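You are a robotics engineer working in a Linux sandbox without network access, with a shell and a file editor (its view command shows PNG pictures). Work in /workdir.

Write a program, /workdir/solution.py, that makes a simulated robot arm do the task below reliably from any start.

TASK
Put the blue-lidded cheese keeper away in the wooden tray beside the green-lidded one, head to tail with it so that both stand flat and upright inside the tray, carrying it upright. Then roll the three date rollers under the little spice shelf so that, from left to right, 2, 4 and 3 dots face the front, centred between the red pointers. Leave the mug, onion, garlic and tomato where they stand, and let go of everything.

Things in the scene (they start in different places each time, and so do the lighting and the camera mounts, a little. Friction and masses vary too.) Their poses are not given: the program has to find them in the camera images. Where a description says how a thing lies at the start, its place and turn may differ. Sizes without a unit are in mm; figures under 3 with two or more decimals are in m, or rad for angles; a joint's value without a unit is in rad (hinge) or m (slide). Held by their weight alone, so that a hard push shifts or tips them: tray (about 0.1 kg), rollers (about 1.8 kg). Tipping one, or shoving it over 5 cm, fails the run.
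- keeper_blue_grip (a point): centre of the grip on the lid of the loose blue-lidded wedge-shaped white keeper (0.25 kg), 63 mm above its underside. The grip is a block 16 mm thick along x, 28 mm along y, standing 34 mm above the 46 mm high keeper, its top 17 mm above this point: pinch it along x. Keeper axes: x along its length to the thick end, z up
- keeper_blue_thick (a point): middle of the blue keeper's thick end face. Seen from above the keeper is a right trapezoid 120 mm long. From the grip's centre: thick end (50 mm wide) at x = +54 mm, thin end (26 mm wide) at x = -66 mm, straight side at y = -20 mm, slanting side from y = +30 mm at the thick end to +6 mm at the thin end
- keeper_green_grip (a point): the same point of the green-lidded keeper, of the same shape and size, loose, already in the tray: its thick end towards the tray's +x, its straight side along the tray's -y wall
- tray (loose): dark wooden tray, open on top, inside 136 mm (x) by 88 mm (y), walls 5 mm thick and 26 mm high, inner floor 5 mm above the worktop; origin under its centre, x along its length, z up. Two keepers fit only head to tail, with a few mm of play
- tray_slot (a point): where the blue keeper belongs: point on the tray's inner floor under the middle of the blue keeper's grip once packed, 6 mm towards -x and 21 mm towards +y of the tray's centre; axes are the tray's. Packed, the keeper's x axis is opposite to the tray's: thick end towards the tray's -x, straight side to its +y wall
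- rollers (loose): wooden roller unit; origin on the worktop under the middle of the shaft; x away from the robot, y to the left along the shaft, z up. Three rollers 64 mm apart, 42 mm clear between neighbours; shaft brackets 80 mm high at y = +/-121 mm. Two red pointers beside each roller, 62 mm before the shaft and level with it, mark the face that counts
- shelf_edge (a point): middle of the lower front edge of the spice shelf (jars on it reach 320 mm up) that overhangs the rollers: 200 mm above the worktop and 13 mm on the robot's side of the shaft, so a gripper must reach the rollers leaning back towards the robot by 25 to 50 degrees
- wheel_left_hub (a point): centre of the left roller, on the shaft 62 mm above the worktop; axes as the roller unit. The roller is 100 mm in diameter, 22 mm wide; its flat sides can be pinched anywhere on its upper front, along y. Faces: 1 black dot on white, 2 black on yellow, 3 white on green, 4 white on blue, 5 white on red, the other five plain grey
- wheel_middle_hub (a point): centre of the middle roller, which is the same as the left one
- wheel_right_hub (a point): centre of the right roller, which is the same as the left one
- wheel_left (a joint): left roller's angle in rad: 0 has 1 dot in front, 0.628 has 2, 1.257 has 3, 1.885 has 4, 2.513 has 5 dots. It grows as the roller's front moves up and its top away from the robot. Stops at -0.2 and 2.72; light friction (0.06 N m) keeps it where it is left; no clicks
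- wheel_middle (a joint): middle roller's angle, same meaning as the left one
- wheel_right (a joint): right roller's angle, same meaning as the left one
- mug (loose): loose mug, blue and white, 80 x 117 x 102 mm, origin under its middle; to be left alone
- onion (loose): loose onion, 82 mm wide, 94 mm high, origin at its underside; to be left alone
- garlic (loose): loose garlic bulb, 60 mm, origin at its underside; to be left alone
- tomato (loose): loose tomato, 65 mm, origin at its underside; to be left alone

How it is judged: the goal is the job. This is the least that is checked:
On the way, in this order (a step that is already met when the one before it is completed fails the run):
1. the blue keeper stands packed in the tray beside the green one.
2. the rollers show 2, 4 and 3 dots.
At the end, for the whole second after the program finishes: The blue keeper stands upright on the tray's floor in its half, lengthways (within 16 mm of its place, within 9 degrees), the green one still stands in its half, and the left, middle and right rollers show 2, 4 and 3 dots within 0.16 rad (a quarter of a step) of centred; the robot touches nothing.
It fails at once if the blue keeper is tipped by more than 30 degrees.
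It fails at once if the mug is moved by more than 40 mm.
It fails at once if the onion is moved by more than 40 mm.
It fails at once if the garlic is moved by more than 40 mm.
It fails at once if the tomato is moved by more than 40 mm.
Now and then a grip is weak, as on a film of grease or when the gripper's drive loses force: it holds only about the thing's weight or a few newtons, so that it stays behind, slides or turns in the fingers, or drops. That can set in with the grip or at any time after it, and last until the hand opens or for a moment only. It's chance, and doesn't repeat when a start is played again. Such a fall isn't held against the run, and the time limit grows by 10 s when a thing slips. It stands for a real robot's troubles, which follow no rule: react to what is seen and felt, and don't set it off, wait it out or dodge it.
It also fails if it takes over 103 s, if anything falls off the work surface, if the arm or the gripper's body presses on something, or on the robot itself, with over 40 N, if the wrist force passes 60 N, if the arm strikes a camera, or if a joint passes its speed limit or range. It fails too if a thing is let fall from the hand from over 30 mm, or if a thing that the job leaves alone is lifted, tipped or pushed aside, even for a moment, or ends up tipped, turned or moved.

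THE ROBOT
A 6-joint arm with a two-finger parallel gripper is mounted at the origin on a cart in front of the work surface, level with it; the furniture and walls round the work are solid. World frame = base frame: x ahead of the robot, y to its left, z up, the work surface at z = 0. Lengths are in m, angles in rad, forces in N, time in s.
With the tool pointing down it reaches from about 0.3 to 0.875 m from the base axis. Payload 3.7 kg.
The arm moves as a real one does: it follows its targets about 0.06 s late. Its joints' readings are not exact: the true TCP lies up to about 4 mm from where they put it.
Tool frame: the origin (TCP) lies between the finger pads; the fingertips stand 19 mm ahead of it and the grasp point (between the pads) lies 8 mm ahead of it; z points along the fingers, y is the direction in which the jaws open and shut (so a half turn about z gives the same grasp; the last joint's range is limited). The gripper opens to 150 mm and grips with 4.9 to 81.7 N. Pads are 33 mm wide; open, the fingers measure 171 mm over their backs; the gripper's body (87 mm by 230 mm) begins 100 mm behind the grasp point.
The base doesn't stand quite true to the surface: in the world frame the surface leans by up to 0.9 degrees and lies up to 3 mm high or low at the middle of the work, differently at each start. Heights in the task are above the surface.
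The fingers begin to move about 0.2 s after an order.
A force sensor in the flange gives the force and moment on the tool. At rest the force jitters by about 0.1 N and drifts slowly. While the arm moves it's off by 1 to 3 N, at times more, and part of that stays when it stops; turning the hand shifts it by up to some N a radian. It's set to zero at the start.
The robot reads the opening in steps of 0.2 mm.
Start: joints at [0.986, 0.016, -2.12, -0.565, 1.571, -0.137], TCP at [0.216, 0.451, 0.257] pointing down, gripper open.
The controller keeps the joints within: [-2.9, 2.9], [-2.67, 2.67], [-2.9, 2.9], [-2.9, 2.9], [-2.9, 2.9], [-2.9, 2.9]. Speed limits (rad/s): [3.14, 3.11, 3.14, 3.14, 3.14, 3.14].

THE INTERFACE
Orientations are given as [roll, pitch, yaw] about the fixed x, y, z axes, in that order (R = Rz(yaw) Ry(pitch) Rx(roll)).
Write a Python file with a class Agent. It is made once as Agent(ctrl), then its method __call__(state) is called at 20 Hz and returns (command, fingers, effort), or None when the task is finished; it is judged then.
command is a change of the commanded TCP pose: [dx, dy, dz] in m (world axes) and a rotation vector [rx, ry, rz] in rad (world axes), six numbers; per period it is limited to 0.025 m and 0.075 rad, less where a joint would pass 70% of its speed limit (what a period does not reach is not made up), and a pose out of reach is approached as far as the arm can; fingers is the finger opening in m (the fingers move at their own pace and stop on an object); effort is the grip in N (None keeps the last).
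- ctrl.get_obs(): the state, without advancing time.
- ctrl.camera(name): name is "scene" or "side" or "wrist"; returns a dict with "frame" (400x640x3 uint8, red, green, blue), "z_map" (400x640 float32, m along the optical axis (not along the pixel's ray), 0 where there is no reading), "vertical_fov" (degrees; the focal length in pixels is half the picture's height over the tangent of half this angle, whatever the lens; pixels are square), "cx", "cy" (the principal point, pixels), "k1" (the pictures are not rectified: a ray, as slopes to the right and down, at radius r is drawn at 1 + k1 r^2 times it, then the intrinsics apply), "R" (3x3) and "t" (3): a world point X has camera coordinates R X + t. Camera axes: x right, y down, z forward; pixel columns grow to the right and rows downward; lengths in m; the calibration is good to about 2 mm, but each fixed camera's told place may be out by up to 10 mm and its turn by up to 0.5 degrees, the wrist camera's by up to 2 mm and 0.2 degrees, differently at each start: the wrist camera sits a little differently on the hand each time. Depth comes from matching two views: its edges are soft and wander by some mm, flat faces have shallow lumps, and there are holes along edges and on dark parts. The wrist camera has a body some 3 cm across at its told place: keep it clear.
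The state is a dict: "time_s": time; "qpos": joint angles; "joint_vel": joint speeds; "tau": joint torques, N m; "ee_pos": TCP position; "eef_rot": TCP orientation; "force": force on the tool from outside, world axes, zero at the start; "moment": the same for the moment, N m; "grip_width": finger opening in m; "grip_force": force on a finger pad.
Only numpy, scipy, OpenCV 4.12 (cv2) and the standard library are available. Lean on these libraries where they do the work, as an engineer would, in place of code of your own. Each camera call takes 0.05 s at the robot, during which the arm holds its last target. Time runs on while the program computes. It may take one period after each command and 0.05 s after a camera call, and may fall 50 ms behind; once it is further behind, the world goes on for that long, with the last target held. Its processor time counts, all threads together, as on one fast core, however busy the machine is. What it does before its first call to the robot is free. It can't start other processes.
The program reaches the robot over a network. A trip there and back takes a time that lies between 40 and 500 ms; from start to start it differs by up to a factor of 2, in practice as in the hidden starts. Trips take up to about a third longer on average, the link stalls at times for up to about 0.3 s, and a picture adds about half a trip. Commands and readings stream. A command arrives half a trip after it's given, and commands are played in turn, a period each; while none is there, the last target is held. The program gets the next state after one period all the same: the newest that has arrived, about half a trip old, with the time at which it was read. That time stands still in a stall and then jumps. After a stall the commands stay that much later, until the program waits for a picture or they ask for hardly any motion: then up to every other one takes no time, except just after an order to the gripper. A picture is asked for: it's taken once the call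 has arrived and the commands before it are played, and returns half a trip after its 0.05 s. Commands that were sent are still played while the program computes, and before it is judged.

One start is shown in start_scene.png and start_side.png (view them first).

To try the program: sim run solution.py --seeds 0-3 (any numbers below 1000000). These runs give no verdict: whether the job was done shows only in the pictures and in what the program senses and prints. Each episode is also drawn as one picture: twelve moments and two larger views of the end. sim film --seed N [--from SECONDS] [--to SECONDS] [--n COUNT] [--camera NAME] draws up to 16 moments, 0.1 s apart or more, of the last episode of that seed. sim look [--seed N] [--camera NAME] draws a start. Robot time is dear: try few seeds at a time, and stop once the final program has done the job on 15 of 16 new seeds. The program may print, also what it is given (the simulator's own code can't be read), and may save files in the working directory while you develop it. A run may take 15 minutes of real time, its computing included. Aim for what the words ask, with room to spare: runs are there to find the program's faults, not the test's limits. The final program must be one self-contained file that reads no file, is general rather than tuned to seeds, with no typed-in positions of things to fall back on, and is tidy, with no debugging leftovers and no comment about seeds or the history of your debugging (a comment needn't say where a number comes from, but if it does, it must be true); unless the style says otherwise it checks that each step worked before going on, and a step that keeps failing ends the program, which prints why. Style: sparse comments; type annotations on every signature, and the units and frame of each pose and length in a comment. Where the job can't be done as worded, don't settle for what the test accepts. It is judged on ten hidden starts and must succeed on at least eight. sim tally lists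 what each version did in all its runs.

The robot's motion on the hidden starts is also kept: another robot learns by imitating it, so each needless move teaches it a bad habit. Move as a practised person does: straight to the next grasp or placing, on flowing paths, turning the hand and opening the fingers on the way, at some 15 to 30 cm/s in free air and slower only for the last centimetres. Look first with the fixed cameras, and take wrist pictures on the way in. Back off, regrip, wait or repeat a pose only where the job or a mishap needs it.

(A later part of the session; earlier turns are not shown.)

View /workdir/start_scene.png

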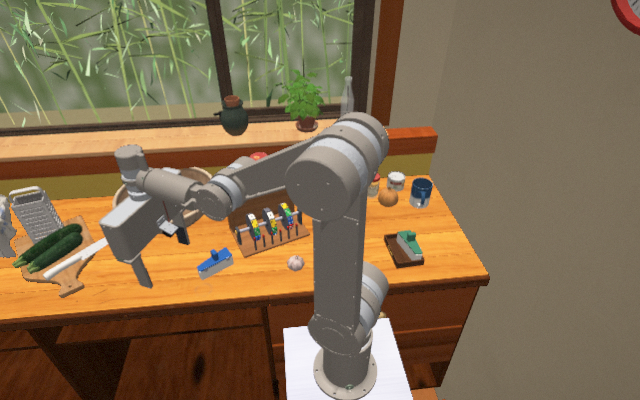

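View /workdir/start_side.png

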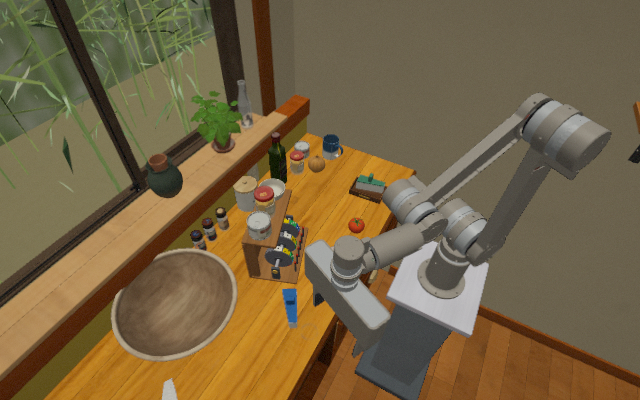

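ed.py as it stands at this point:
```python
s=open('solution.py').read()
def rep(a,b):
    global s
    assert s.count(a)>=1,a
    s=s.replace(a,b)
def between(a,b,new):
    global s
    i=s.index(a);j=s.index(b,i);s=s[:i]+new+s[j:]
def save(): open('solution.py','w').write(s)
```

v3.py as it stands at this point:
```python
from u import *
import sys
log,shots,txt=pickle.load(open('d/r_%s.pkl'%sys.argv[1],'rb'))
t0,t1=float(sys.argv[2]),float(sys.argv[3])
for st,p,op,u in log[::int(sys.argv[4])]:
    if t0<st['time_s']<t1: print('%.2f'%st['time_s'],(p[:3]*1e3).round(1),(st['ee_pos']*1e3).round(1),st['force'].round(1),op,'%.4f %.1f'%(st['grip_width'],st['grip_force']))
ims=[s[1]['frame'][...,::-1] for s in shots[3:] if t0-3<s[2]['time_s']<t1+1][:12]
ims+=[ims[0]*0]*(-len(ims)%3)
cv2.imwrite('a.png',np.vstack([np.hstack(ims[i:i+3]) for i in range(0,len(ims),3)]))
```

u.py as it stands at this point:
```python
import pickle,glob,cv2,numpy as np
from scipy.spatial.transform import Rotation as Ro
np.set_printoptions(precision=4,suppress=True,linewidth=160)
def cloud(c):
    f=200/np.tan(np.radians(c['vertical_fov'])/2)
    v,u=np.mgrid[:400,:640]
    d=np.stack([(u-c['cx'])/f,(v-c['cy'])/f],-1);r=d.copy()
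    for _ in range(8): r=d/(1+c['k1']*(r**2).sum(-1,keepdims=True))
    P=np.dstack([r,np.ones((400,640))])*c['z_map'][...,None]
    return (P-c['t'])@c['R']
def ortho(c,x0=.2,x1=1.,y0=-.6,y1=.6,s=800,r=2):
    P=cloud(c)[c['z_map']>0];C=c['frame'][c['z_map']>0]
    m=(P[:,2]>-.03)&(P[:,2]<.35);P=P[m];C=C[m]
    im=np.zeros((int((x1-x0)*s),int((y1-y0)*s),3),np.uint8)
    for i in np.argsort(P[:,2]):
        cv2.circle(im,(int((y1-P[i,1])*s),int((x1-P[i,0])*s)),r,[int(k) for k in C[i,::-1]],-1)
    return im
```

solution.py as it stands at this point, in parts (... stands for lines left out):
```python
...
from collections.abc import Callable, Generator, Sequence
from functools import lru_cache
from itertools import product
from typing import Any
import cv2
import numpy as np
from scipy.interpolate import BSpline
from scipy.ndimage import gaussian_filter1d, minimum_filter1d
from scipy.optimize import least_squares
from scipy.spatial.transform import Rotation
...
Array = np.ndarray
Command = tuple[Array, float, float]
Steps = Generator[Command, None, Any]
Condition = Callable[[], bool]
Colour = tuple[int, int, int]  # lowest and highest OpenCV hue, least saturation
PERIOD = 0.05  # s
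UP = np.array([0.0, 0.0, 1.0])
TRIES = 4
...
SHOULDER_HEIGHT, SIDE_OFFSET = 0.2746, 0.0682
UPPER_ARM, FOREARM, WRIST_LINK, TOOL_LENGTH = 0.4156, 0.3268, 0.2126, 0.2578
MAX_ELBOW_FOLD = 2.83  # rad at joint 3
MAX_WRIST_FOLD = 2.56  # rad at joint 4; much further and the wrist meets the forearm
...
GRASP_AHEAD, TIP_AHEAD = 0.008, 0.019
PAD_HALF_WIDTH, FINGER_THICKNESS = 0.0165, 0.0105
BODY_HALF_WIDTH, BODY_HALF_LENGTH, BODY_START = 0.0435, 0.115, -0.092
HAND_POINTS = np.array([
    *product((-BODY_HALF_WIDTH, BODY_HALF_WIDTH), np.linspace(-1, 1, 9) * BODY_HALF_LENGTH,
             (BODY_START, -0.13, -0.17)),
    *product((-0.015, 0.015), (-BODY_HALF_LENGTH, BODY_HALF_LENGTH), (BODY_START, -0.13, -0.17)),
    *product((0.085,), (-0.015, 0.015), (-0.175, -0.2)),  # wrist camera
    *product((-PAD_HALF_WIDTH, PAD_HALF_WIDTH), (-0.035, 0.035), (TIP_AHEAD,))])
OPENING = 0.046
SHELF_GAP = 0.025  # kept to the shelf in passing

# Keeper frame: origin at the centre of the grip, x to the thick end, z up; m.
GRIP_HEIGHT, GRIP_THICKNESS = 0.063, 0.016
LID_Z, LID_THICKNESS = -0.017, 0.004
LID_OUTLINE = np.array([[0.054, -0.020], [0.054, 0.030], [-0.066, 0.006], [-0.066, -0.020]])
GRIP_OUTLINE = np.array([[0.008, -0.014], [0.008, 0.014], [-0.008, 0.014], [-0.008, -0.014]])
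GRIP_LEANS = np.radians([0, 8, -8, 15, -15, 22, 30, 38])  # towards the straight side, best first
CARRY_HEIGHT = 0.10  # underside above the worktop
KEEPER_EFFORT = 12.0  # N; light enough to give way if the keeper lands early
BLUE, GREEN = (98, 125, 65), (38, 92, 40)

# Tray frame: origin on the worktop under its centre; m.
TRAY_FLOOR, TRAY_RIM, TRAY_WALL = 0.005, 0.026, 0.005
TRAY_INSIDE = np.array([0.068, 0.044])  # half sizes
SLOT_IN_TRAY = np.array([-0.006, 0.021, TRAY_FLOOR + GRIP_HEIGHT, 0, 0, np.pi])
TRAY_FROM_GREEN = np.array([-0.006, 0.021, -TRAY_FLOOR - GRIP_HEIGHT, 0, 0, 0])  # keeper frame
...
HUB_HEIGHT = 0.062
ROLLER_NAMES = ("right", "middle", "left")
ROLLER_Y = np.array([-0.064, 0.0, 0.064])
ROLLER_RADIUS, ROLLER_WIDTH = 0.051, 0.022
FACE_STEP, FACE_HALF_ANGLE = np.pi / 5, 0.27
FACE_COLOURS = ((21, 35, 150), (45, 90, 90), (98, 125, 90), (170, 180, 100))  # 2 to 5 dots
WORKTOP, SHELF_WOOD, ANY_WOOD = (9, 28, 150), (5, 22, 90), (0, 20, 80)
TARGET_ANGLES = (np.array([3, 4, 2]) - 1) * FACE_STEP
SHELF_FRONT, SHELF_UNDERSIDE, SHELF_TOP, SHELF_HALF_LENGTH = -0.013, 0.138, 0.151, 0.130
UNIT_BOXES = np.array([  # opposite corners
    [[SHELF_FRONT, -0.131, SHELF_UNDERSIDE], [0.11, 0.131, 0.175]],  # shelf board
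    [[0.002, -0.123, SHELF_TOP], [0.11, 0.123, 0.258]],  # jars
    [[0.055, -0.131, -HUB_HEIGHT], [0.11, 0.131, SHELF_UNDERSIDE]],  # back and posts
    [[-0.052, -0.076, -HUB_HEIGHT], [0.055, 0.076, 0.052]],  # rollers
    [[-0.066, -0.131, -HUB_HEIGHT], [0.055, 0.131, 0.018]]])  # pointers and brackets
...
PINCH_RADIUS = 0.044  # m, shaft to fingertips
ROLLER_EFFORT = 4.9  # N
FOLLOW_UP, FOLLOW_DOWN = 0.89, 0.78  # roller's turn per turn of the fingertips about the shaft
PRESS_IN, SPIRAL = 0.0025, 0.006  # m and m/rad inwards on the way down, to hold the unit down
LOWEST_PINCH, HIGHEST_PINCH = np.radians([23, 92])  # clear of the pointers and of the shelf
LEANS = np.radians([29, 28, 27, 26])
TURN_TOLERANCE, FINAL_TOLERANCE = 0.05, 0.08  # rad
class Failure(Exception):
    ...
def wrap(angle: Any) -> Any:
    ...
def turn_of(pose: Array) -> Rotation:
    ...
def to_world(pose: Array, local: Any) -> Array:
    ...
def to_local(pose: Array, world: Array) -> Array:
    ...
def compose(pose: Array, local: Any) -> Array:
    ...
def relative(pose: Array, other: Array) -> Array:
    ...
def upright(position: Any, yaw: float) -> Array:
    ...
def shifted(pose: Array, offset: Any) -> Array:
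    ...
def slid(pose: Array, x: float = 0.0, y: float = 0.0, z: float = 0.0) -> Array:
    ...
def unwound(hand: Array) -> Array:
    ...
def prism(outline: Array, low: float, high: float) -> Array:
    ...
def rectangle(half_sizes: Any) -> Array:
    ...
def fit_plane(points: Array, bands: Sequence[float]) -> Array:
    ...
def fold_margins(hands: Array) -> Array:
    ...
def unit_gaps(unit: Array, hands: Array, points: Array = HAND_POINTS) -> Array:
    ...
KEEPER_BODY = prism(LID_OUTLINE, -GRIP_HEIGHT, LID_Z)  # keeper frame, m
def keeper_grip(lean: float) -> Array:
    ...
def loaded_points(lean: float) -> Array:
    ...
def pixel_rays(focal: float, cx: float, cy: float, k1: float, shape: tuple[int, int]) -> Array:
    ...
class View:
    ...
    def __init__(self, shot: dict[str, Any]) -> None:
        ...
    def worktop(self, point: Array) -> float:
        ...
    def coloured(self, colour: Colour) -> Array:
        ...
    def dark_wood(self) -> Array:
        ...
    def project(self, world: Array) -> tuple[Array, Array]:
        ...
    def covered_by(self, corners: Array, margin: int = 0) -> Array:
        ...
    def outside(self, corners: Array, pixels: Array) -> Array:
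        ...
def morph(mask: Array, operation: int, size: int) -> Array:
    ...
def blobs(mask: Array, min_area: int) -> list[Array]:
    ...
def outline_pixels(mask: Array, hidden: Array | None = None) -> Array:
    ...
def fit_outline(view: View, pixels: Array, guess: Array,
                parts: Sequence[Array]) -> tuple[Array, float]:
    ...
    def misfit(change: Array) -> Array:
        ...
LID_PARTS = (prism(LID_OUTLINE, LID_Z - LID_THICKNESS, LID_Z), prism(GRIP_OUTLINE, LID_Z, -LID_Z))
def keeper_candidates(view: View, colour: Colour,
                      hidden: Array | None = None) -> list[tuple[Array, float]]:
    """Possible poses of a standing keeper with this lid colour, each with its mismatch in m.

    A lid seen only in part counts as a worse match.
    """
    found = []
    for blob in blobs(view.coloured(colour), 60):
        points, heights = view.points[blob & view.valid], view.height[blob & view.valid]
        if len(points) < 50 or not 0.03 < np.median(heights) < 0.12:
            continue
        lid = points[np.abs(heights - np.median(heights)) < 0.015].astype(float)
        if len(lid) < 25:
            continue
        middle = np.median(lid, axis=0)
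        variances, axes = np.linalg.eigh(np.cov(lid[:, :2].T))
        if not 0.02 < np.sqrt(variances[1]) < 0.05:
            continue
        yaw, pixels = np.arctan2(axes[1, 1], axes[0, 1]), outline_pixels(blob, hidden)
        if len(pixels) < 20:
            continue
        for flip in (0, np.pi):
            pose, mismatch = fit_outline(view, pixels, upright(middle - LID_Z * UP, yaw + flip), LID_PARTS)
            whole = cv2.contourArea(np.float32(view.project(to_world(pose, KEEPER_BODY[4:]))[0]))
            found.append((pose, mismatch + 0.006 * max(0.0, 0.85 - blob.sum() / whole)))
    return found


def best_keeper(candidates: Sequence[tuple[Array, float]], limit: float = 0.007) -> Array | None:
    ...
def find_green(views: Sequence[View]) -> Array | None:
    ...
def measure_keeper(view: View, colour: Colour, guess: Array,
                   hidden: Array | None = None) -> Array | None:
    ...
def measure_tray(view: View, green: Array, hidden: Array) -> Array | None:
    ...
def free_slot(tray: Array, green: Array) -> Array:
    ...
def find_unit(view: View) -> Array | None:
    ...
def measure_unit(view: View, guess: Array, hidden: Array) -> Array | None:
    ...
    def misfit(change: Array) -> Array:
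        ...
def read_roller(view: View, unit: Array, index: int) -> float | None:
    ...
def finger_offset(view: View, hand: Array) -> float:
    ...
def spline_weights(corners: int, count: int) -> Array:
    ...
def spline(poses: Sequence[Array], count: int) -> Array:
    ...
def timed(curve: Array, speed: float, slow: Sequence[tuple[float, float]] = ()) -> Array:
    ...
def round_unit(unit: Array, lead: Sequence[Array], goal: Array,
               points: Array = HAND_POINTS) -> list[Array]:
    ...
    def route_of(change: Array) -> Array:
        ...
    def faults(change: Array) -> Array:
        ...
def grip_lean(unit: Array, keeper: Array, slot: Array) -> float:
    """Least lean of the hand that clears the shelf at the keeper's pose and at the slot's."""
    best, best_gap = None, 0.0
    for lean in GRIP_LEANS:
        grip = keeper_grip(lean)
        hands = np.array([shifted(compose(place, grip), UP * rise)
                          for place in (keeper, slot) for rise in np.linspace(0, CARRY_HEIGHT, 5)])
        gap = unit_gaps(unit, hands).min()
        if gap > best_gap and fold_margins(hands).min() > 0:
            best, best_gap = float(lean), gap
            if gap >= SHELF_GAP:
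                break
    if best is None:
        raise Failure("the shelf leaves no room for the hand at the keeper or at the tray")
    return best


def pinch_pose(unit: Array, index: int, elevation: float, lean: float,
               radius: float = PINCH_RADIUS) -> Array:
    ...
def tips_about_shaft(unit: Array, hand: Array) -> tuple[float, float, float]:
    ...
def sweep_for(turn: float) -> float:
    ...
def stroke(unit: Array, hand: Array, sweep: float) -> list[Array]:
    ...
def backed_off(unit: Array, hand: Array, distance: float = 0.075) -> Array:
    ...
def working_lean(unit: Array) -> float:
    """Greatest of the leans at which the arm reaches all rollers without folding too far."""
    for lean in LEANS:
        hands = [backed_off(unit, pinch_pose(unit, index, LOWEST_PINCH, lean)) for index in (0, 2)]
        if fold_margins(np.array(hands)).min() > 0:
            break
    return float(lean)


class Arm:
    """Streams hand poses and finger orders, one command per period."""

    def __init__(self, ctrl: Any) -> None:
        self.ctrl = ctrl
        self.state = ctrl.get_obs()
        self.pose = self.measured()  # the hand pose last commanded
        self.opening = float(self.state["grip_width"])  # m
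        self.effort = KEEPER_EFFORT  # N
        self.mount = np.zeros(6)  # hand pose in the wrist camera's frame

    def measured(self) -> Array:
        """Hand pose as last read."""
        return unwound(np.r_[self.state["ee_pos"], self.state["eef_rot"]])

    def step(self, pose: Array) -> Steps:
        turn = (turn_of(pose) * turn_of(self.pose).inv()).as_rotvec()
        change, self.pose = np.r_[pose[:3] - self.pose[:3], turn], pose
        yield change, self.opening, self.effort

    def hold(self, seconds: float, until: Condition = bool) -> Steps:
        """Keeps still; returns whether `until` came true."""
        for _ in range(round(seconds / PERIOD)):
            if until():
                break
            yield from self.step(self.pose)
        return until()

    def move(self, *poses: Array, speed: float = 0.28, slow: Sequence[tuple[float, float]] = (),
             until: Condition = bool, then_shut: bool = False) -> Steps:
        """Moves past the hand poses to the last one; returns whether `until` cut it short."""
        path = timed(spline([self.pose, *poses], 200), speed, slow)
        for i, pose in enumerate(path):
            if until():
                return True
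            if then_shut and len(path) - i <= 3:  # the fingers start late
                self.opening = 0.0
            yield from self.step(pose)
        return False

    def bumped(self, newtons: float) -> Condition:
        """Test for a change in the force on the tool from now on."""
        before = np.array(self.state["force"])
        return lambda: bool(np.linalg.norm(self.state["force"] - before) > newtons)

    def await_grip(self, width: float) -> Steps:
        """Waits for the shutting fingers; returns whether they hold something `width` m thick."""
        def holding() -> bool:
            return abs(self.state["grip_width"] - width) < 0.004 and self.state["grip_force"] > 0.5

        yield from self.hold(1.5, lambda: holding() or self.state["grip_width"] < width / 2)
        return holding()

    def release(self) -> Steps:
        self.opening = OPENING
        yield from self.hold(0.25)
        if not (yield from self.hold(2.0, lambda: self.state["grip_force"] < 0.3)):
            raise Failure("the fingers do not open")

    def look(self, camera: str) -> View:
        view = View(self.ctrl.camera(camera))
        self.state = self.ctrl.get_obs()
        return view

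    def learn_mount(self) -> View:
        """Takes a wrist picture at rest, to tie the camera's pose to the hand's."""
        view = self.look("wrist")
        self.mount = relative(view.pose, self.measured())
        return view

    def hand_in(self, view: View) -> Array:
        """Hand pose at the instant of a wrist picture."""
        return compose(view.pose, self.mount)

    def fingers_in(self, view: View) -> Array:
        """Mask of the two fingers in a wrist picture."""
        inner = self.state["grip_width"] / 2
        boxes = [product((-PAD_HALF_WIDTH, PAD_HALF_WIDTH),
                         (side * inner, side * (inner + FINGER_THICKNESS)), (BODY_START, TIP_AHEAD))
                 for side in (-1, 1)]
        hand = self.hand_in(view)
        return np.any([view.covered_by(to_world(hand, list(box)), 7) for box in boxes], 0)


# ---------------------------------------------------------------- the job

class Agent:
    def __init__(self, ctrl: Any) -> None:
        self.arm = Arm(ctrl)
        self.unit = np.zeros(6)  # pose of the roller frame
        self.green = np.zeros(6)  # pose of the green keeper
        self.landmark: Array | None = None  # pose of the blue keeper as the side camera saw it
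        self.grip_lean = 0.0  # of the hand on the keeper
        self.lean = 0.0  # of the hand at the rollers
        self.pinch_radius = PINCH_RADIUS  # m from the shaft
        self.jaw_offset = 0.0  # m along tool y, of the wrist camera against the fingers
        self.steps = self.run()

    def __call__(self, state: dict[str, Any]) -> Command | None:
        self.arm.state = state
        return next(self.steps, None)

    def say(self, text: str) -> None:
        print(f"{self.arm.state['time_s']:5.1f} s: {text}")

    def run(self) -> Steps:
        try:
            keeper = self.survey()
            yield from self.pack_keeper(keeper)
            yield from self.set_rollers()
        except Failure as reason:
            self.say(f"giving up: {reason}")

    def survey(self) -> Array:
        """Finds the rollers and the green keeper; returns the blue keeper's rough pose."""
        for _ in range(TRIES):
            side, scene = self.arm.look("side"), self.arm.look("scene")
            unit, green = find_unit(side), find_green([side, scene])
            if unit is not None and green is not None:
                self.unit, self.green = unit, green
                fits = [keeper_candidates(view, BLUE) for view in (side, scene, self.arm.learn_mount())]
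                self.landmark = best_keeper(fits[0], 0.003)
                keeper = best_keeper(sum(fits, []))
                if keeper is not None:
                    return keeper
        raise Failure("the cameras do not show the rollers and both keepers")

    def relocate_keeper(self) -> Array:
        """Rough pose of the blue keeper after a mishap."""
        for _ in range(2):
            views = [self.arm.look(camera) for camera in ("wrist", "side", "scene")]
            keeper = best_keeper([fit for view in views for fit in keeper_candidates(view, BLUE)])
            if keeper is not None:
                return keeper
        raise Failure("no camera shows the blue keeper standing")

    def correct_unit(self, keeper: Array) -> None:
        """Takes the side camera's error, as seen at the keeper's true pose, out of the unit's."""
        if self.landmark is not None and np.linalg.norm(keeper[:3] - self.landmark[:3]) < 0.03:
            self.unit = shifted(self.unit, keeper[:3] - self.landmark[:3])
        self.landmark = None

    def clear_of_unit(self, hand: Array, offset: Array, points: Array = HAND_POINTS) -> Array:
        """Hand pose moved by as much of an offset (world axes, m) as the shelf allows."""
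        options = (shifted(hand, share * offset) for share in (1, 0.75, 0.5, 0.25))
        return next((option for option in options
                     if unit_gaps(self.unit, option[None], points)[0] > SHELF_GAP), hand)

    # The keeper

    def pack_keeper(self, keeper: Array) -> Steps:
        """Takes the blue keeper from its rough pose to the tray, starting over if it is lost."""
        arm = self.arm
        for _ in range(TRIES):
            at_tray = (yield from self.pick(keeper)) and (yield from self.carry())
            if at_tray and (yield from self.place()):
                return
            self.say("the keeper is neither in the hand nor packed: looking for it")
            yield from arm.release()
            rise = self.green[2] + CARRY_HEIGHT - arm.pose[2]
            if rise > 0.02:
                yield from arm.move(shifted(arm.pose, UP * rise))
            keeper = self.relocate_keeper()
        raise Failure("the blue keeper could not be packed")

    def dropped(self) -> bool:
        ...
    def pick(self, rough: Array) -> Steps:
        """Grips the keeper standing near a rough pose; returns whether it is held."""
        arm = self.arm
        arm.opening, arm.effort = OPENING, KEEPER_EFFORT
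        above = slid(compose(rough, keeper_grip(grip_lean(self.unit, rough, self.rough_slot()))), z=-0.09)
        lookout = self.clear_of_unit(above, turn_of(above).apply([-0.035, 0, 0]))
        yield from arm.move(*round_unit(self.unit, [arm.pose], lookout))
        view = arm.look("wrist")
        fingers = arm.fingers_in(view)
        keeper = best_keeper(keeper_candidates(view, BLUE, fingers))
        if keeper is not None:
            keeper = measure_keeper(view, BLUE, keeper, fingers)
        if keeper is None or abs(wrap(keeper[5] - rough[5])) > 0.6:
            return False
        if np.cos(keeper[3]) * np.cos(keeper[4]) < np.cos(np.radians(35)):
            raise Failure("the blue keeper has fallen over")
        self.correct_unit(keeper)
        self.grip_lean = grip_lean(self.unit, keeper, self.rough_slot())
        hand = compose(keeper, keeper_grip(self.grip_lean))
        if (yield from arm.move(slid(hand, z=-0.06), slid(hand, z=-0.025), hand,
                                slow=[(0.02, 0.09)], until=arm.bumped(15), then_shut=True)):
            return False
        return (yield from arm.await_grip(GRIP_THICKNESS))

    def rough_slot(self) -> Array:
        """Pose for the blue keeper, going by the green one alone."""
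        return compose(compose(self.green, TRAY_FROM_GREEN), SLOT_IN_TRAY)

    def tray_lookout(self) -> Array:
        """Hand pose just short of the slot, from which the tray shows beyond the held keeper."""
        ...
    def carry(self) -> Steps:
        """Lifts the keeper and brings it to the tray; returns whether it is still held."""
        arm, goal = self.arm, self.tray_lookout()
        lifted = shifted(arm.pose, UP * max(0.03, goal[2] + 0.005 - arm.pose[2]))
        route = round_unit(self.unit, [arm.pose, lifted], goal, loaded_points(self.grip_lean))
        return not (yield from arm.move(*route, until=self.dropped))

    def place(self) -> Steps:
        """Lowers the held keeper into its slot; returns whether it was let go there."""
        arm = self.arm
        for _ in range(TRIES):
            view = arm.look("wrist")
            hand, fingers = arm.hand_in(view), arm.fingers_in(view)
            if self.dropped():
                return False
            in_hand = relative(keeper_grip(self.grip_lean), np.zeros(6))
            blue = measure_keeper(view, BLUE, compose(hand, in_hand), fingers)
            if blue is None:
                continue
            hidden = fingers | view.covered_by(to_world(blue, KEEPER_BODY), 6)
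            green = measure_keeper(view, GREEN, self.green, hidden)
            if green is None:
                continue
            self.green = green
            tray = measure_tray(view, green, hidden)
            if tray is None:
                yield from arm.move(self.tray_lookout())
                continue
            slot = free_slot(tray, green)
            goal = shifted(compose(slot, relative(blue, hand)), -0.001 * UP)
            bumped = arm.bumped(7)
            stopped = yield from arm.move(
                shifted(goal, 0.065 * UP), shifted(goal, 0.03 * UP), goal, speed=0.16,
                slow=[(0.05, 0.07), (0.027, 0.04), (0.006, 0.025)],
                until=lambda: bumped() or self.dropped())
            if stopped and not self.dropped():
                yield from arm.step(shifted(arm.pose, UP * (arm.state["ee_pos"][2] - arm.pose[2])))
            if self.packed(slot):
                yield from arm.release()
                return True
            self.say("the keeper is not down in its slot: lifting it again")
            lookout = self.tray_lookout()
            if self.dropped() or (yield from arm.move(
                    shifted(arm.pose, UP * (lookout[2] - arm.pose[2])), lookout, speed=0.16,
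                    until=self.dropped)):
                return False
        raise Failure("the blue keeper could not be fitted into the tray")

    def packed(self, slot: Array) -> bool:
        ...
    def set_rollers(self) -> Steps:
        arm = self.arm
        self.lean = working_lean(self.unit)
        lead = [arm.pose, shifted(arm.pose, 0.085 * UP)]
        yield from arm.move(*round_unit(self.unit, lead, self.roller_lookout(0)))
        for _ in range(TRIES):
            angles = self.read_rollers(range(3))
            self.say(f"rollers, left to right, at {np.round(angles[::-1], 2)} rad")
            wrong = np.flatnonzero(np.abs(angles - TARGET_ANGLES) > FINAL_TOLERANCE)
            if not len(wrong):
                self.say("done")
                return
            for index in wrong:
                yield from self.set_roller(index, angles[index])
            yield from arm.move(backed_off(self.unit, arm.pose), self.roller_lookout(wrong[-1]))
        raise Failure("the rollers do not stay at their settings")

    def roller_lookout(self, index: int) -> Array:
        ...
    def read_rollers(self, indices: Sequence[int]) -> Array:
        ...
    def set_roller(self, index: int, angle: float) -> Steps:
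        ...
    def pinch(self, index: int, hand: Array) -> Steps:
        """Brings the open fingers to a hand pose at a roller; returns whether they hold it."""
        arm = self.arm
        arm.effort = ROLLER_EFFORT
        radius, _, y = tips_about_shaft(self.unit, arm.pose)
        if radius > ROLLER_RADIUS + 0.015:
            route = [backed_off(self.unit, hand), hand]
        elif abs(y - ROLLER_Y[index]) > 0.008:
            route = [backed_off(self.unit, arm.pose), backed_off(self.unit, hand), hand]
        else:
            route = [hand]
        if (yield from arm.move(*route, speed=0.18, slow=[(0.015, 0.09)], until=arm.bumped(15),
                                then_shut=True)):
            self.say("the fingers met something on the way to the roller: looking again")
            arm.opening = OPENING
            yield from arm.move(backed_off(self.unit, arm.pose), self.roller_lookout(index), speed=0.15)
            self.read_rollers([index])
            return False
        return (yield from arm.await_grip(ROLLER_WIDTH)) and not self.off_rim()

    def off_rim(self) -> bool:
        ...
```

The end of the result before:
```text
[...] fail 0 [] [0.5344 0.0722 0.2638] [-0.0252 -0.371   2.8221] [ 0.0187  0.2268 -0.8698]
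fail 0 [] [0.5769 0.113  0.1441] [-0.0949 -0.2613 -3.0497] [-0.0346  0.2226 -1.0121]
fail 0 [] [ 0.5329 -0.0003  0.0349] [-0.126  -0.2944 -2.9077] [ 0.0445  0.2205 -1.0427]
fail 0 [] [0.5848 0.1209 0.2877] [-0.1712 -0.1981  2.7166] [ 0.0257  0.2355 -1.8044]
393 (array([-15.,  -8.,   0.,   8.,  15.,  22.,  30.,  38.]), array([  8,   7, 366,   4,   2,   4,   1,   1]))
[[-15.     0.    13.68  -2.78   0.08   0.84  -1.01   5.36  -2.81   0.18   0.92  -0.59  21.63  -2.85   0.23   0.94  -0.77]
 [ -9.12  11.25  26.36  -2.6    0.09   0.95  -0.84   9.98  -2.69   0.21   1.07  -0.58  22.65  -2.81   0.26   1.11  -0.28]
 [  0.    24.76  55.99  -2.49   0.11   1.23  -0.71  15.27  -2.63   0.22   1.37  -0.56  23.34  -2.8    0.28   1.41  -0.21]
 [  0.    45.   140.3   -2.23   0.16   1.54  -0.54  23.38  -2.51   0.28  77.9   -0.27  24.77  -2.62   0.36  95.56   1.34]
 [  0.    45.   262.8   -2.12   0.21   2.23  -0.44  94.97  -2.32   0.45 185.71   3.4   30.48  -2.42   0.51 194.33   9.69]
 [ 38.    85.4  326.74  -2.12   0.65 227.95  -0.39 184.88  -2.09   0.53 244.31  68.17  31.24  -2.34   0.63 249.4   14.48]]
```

```bash
cd /workdir; python3 - <<'E'
from ed import *
rep("[0, 8, -8, 15, -15, 22, 30, 38])  # towards the straight side, best first","[0, 8, -8, 15, -15, 20, 25, 30, 35])  # towards the straight side")
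between("        hands = np.array([shifted(compose(place, grip)","        gap = unit_gaps(unit, hands)",'''        hands = [shifted(compose(place, grip), UP * rise)
                 for place in (keeper, slot) for rise in np.linspace(0, CARRY_HEIGHT, 5)]
        hands = np.array([*hands, slid(hands[0], z=-LOOKOUT_HEIGHT)])
''')
rep("gap > best_gap and fold_margins(hands).min() > 0","gap > best_gap and fold_margins(hands).min() > -0.03")
rep("CARRY_HEIGHT = 0.10","LOOKOUT_HEIGHT = 0.09  # of the hand above its grip, for the last picture\nCARRY_HEIGHT = 0.10")
rep("        above = slid(compose(rough, keeper_grip(grip_lean(self.unit, rough, self.rough_slot()))), z=-0.09)\n","        grip = keeper_grip(grip_lean(self.unit, rough, self.rough_slot()))\n        above = slid(compose(rough, grip), z=-LOOKOUT_HEIGHT)\n")
between("    def clear_of_unit","    # The keeper\n",'''    def clear_of_unit(self, hand: Array, offset: Array, points: Array = HAND_POINTS) -> Array:
        """Hand pose moved by as much of an offset (world axes, m) as shelf and arm allow."""
        options = np.array([shifted(hand, share * offset) for share in (1, 0.75, 0.5, 0.25)])
        free = (unit_gaps(self.unit, options, points) > SHELF_GAP) & (fold_margins(options) > 0)
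        return options[free.argmax()] if free.any() else hand

''')
between("    def release(self)","    def look(",'''    def release(self) -> Steps:
        """Opens the fingers and waits until they have let go."""
        def loose() -> bool:
            return self.state["grip_force"] < 0.3 and self.state["grip_width"] > GRIP_THICKNESS + 0.001

        self.opening = OPENING
        yield from self.step(self.pose)
        if not (yield from self.hold(2.5, loose)):
            raise Failure("the fingers do not open")

''')
between("        if (yield from arm.move(slid(hand, z=-0.06)","    def rough_slot",'''        return not (yield from arm.move(slid(hand, z=-0.06), slid(hand, z=-0.025), hand,
                                        slow=[(0.02, 0.09)], until=arm.bumped(15), then_shut=True))

''')
rep('"""Grips the keeper standing near a rough pose; returns whether it is held."""','"""Starts to grip the keeper standing near a rough pose; returns whether it got there."""')
rep("""        return not (yield from arm.move(*route, until=self.dropped))""","""        held = yield from arm.await_grip(GRIP_THICKNESS)
        return held and not (yield from arm.move(*route, until=self.dropped))""")
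rep("returns whether it was let go there.","returns whether it stands there.")
rep("""                yield from arm.release()
                return True
""","""                arm.opening = OPENING
                yield from arm.step(arm.pose)
                return True
""")
rep("""        yield from arm.move(*round_unit(self.unit, lead, self.roller_lookout(0)))
""","""        route = round_unit(self.unit, lead, self.roller_lookout(0))  # while the fingers open
        yield from arm.release()
        yield from arm.move(*route)
""")
rep("""            pose, mismatch = fit_outline(view, pixels, upright(middle - LID_Z * UP, yaw + flip), LID_PARTS)
""","""            guess = upright(middle - LID_Z * UP, yaw + flip)
            pose, mismatch = fit_outline(view, pixels, guess, LID_PARTS)
""")
save()
E
OMP_NUM_THREADS=1 python3 t2.py | cut -c1-110 | tail -16
sed -i "s/,'lean',/,'griplean',round(np.degrees(s.grip_lean)),'lean',/" wrap.py;  cat solution.py wrap.py > dev.py; sim run dev.py --seeds 107,120,123,128
```

```text
-1.8 [[4.5, 1.1], [11.0, 11.8], [np.float64(5.2), np.float64(5.2)]] [  0.     0.    47.67  -2.16   0.16   1.67
-1.42 [[3.1, 1.9], [10.7, 10.0], [4.8, 2.4]] [ 25.    45.82  74.4   -2.8    0.63   1.44  -0.6   18.96  -2.81  
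fail 0 [] [ 0.5314  0.0655 -0.1328] [-0.1273 -0.3278 -3.0774] [-0.0097  0.2187 -0.8738]
fail 0 [] [ 0.5475  0.1156 -0.3114] [ 0.0427 -0.2892 -2.7943] [-0.0415  0.2305 -1.0949]
fail 0 [] [0.5327 0.0435 0.2854] [-0.1553 -0.1755  2.7433] [-0.0367  0.2206 -0.9311]
fail 0 [] [0.5344 0.0722 0.2638] [-0.0252 -0.371   2.8221] [ 0.0187  0.2268 -0.8698]
fail 0 [] [0.5769 0.113  0.1441] [-0.0949 -0.2613 -3.0497] [-0.0346  0.2226 -1.0121]
fail 0 [] [ 0.5329 -0.0003  0.0349] [-0.126  -0.2944 -2.9077] [ 0.0445  0.2205 -1.0427]
fail 0 [] [0.5848 0.1209 0.2877] [-0.1712 -0.1981  2.7166] [ 0.0257  0.2355 -1.8044]
393 (array([-15.,  -8.,   0.,   8.,  15.,  20.,  25.,  30.,  35.]), array([  8,   7, 366,   4,   2,   2,   2, 
[[-15.     0.    13.68  -2.83   0.08   0.89  -1.01   5.36  -2.81   0.18   0.98  -0.59  21.63  -2.85   0.23   0
 [ -9.12  11.25  26.36  -2.6    0.09   1.03  -0.84   9.98  -2.69   0.21   1.16  -0.58  22.65  -2.81   0.26   1
 [  0.    24.76  55.99  -2.49   0.11   1.21  -0.71  15.27  -2.63   0.22   1.4   -0.56  23.34  -2.8    0.28   1
 [  0.    45.   140.3   -2.23   0.16   1.49  -0.54  23.38  -2.51   0.28  76.26  -0.27  24.77  -2.62   0.36  94
 [  0.    45.   262.8   -2.12   0.21   2.01  -0.44  94.97  -2.32   0.45 190.83   3.38  30.48  -2.42   0.51 184
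 [ 35.    91.63 326.74  -2.12   0.65 210.13  -0.39 184.88  -2.09   0.53 246.8   68.17  31.24  -2.34   0.63 232
seed 107: ran (12.1 s, 0.09 s of it while the program computed)
  peaks (forces smoothed over 0.04 s; joint_speed as a share of its limit): {'wrist_N': 4.14, 'joint_speed': 0.63}
  printed:
      9.1 s: the keeper is not down in its slot: lifting it again
     10.7 s: giving up: the blue keeper could not be fitted into the tray
    key 48424 unit [ 0.531 -0.009  0.063  0.     0.     0.087] shift [0. 0. 0.] green [ 0.558 -0.381  0.071  0.     0.     0.241] griplean 25 lean 0.0 qmin [-0.64 -0.02 -2.81 -2.37  1.26 -0.14] pics 9
seed 120: ran (24.42 s, 0.21 s of it while the program computed)
  peaks (forces smoothed over 0.04 s; joint_speed as a share of its limit): {'wrist_N': 8.24, 'joint_speed': 0.43}
  printed:
      9.1 s: keeper off its slot by [ 0.4 -0.1  0.3] mm, [ 0.   0.  -0.1] degrees
     11.9 s: rollers, left to right, at [1.29 1.39 2.06] rad
     14.4 s: right roller turned -0.74 rad, now off by +0.07
     15.1 s: right roller turned -0.05 rad, now off by +0.02
     18.0 s: middle roller turned +0.50 rad, now off by +0.01
     21.0 s: left roller turned -0.61 rad, now off by +0.05
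     21.7 s: left roller turned -0.06 rad, now off by -0.01
     22.9 s: rollers, left to right, at [0.62 1.91 1.28] rad
     22.9 s: done
    key 47442 unit [ 0.58   0.049  0.059  0.     0.    -0.102] shift [ -2.8   1.5 -17.5] green [ 0.545 -0.199  0.067  0.     0.     0.14 ] griplean 0 lean 29.0 qmin [-0.47  0.   -2.68 -2.45  1.45 -0.14] pics 13
seed 123: ran (26.4 s, 0.22 s of it while the program computed)
  peaks (forces smoothed over 0.04 s; joint_speed as a share of its limit): {'wrist_N': 9.1, 'joint_speed': 0.52}
  printed:
      4.2 s: the keeper is neither in the hand nor packed: looking for it
     12.7 s: keeper off its slot by [0.4 0.1 0.4] mm, [ 0.   0.  -0.3] degrees
     15.7 s: rollers, left to right, at [1.47 1.36 1.9 ] rad
     17.9 s: right roller turned -0.61 rad, now off by +0.03
     20.7 s: middle roller turned +0.54 rad, now off by +0.01
     23.8 s: left roller turned -0.84 rad, now off by +0.00
     25.0 s: rollers, left to right, at [0.62 1.9  1.28] rad
     25.0 s: done
    key 47005 unit [ 0.531 -0.033  0.066  0.     0.    -0.266] shift [-3.1  1.2 -1.7] green [ 0.528 -0.29   0.071  0.     0.    -0.117] griplean -8 lean 27.0 qmin [-0.72 -0.24 -2.81 -2.57  1.44 -0.14] pics 15
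seed 128: ran (23.1 s, 0.19 s of it while the program computed)
  peaks (forces smoothed over 0.04 s; joint_speed as a share of its limit): {'wrist_N': 8.9, 'joint_speed': 0.35}
  printed:
      9.5 s: keeper off its slot by [ 0.4 -0.1  0.2] mm, [ 0.   0.  -0.2] degrees
     12.2 s: rollers, left to right, at [1.28 1.38 1.79] rad
     14.5 s: right roller turned -0.49 rad, now off by +0.04
     17.1 s: middle roller turned +0.47 rad, now off by -0.03
     20.0 s: left roller turned -0.58 rad, now off by +0.07
     20.6 s: left roller turned -0.05 rad, now off by +0.02
     21.7 s: rollers, left to right, at [0.64 1.88 1.29] rad
     21.7 s: done
    key 45274 unit [0.531 0.15  0.064 0.    0.    0.189] shift [-2.7  1.5 -2.2] green [ 0.541 -0.247  0.069  0.     0.     0.162] griplean 20 lean 29.0 qmin [-0.36  0.02 -2.8  -2.56  1.21 -0.24] pics 15
seed 107 drawn, picture: /workdir/pics/film_88_107.png
seed 120 drawn, picture: /workdir/pics/film_88_120.png
seed 123 drawn, picture: /workdir/pics/film_88_123.png
seed 128 drawn, picture: /workdir/pics/film_88_128.png
4 run
```

```bash
cd /workdir; python3 v3.py 47005 3.0 4.6 2; python3 v3.py 48424 7.9 9.6 3; cp a.png b.png; python3 - <<'E'
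from u import *
from solution import *
log,shots,txt=pickle.load(open('d/r_45274.pkl','rb'))
ims=[s[1]['frame'][...,::-1] for s in shots[3:9]]
cv2.imwrite('a.png',np.vstack([np.hstack(ims[:3]),np.hstack(ims[3:])]))
print([(s[0],s[2]['time_s']) for s in shots])
E
```

View /workdir/b.png

View /workdir/a.png

```text
3.02 [493.9 301.8  90.3] [498.8 303.7 115.8] [ 2.8 -0.4 -1. ] 0.046 0.0460 0.0
3.12 [492.8 301.7  82.8] [495.7 302.4 101.6] [ 2.4 -1.7 -0.6] 0.0 0.0460 0.0
3.23 [492.5 301.6  80.8] [494.5 302.1  92.5] [ 2.4 -1.1 -0.3] 0.0 0.0460 0.0
3.31 [492.5 301.6  80.8] [494.  302.2  86.4] [ 3.4 -1.1  0.3] 0.0 0.0460 0.0
3.42 [492.5 301.6  80.8] [492.5 301.9  80.9] [ 2.9 -1.2 -1. ] 0.0 0.0460 0.0
3.52 [492.5 301.6  80.8] [492.6 302.   80.8] [ 3.  -1.2  0.1] 0.0 0.0388 0.0
3.62 [492.5 301.6  80.8] [492.7 302.   80.9] [ 2.9 -1.  -0.4] 0.0 0.0239 0.0
3.72 [492.5 301.6  85.6] [492.7 302.   81.2] [ 2.9 -1.2 -1. ] 0.0 0.0161 12.0
3.83 [492.3 301.2  97.3] [492.7 302.1  81.3] [ 3.1 -1.1 -2.1] 0.0 0.0161 12.0
3.92 [491.2 299.1 117.1] [492.3 301.9  83.4] [ 3.5 -1.1 -1.1] 0.0 0.0161 6.5
4.01 [487.9 292.9 142.6] [491.6 301.5  90.5] [ 2.7 -1.7 -2.8] 0.0 0.0161 6.4
4.12 [481.  279.9 166.2] [490.6 300.7 110.4] [ 2.5 -0.1 -1.9] 0.0 0.0100 0.0
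4.22 [481.  279.9 166.2] [488.6 296.3 135.5] [ 3.5  0.7 -0.4] 0.046 0.0013 0.0
4.33 [481.  279.9 166.2] [484.4 286.3 162.5] [ 3.5 -2.2  1.5] 0.046 0.0004 0.0
4.42 [481.  279.9 166.2] [484.1 281.3 174.3] [ 3.3 -1.4  1.6] 0.046 0.0004 0.0
4.49 [481.  279.9 166.2] [482.8 281.  171. ] [ 2.5 -1.2 -0.3] 0.046 0.0004 0.0
8.01 [ 537.8 -340.8  113.2] [ 537.4 -341.4  128.2] [-4.7  3.9 -3.5] 0.0 0.0161 12.0
8.15 [ 537.8 -340.8  106.2] [ 537.9 -341.3  120.4] [-4.6  3.1 -3. ] 0.0 0.0161 12.0
8.28 [ 537.8 -340.8  100.2] [ 538.  -340.8  112.1] [-5.7  3.6 -3.5] 0.0 0.0161 12.0
8.45 [ 537.8 -340.8   94.2] [ 538.  -340.5  104.5] [-4.7  2.9 -2.2] 0.0 0.0161 12.0
8.61 [ 537.8 -340.8   88.7] [ 538.  -340.3   98.3] [-5.1  3.7 -3.3] 0.0 0.0161 12.0
8.75 [ 537.8 -340.8   84.9] [ 537.6 -340.1   92.2] [-4.9  3.6 -2.7] 0.0 0.0161 12.0
8.90 [ 537.8 -340.8   84.8] [ 537.7 -340.2   87.3] [-4.8  3.6 -2.9] 0.0 0.0161 12.0
9.27 [ 537.7 -340.5   99.5] [ 538.3 -340.6   84.3] [-5.9  4.3 -0.1] 0.0 0.0161 12.0
9.44 [ 537.  -338.3  123.1] [ 537.5 -339.9   89.7] [-4.7  3.6 -4.8] 0.0 0.0161 12.0
9.59 [ 535.5 -332.9  146.4] [ 537.9 -339.   113.1] [-3.8  3.3 -3.5] 0.0 0.0161 12.0
[('side', 0.1667), ('scene', 0.3417), ('wrist', 0.575), ('wrist', 2.425), ('wrist', 6.8167), ('wrist', 7.0), ('wrist', 7.1833), ('wrist', 7.35), ('wrist', 9.4667), ('wrist', 12.25), ('wrist', 14.4917), ('wrist', 17.15), ('wrist', 20.0417), ('wrist', 20.5917), ('wrist', 21.7)]
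```

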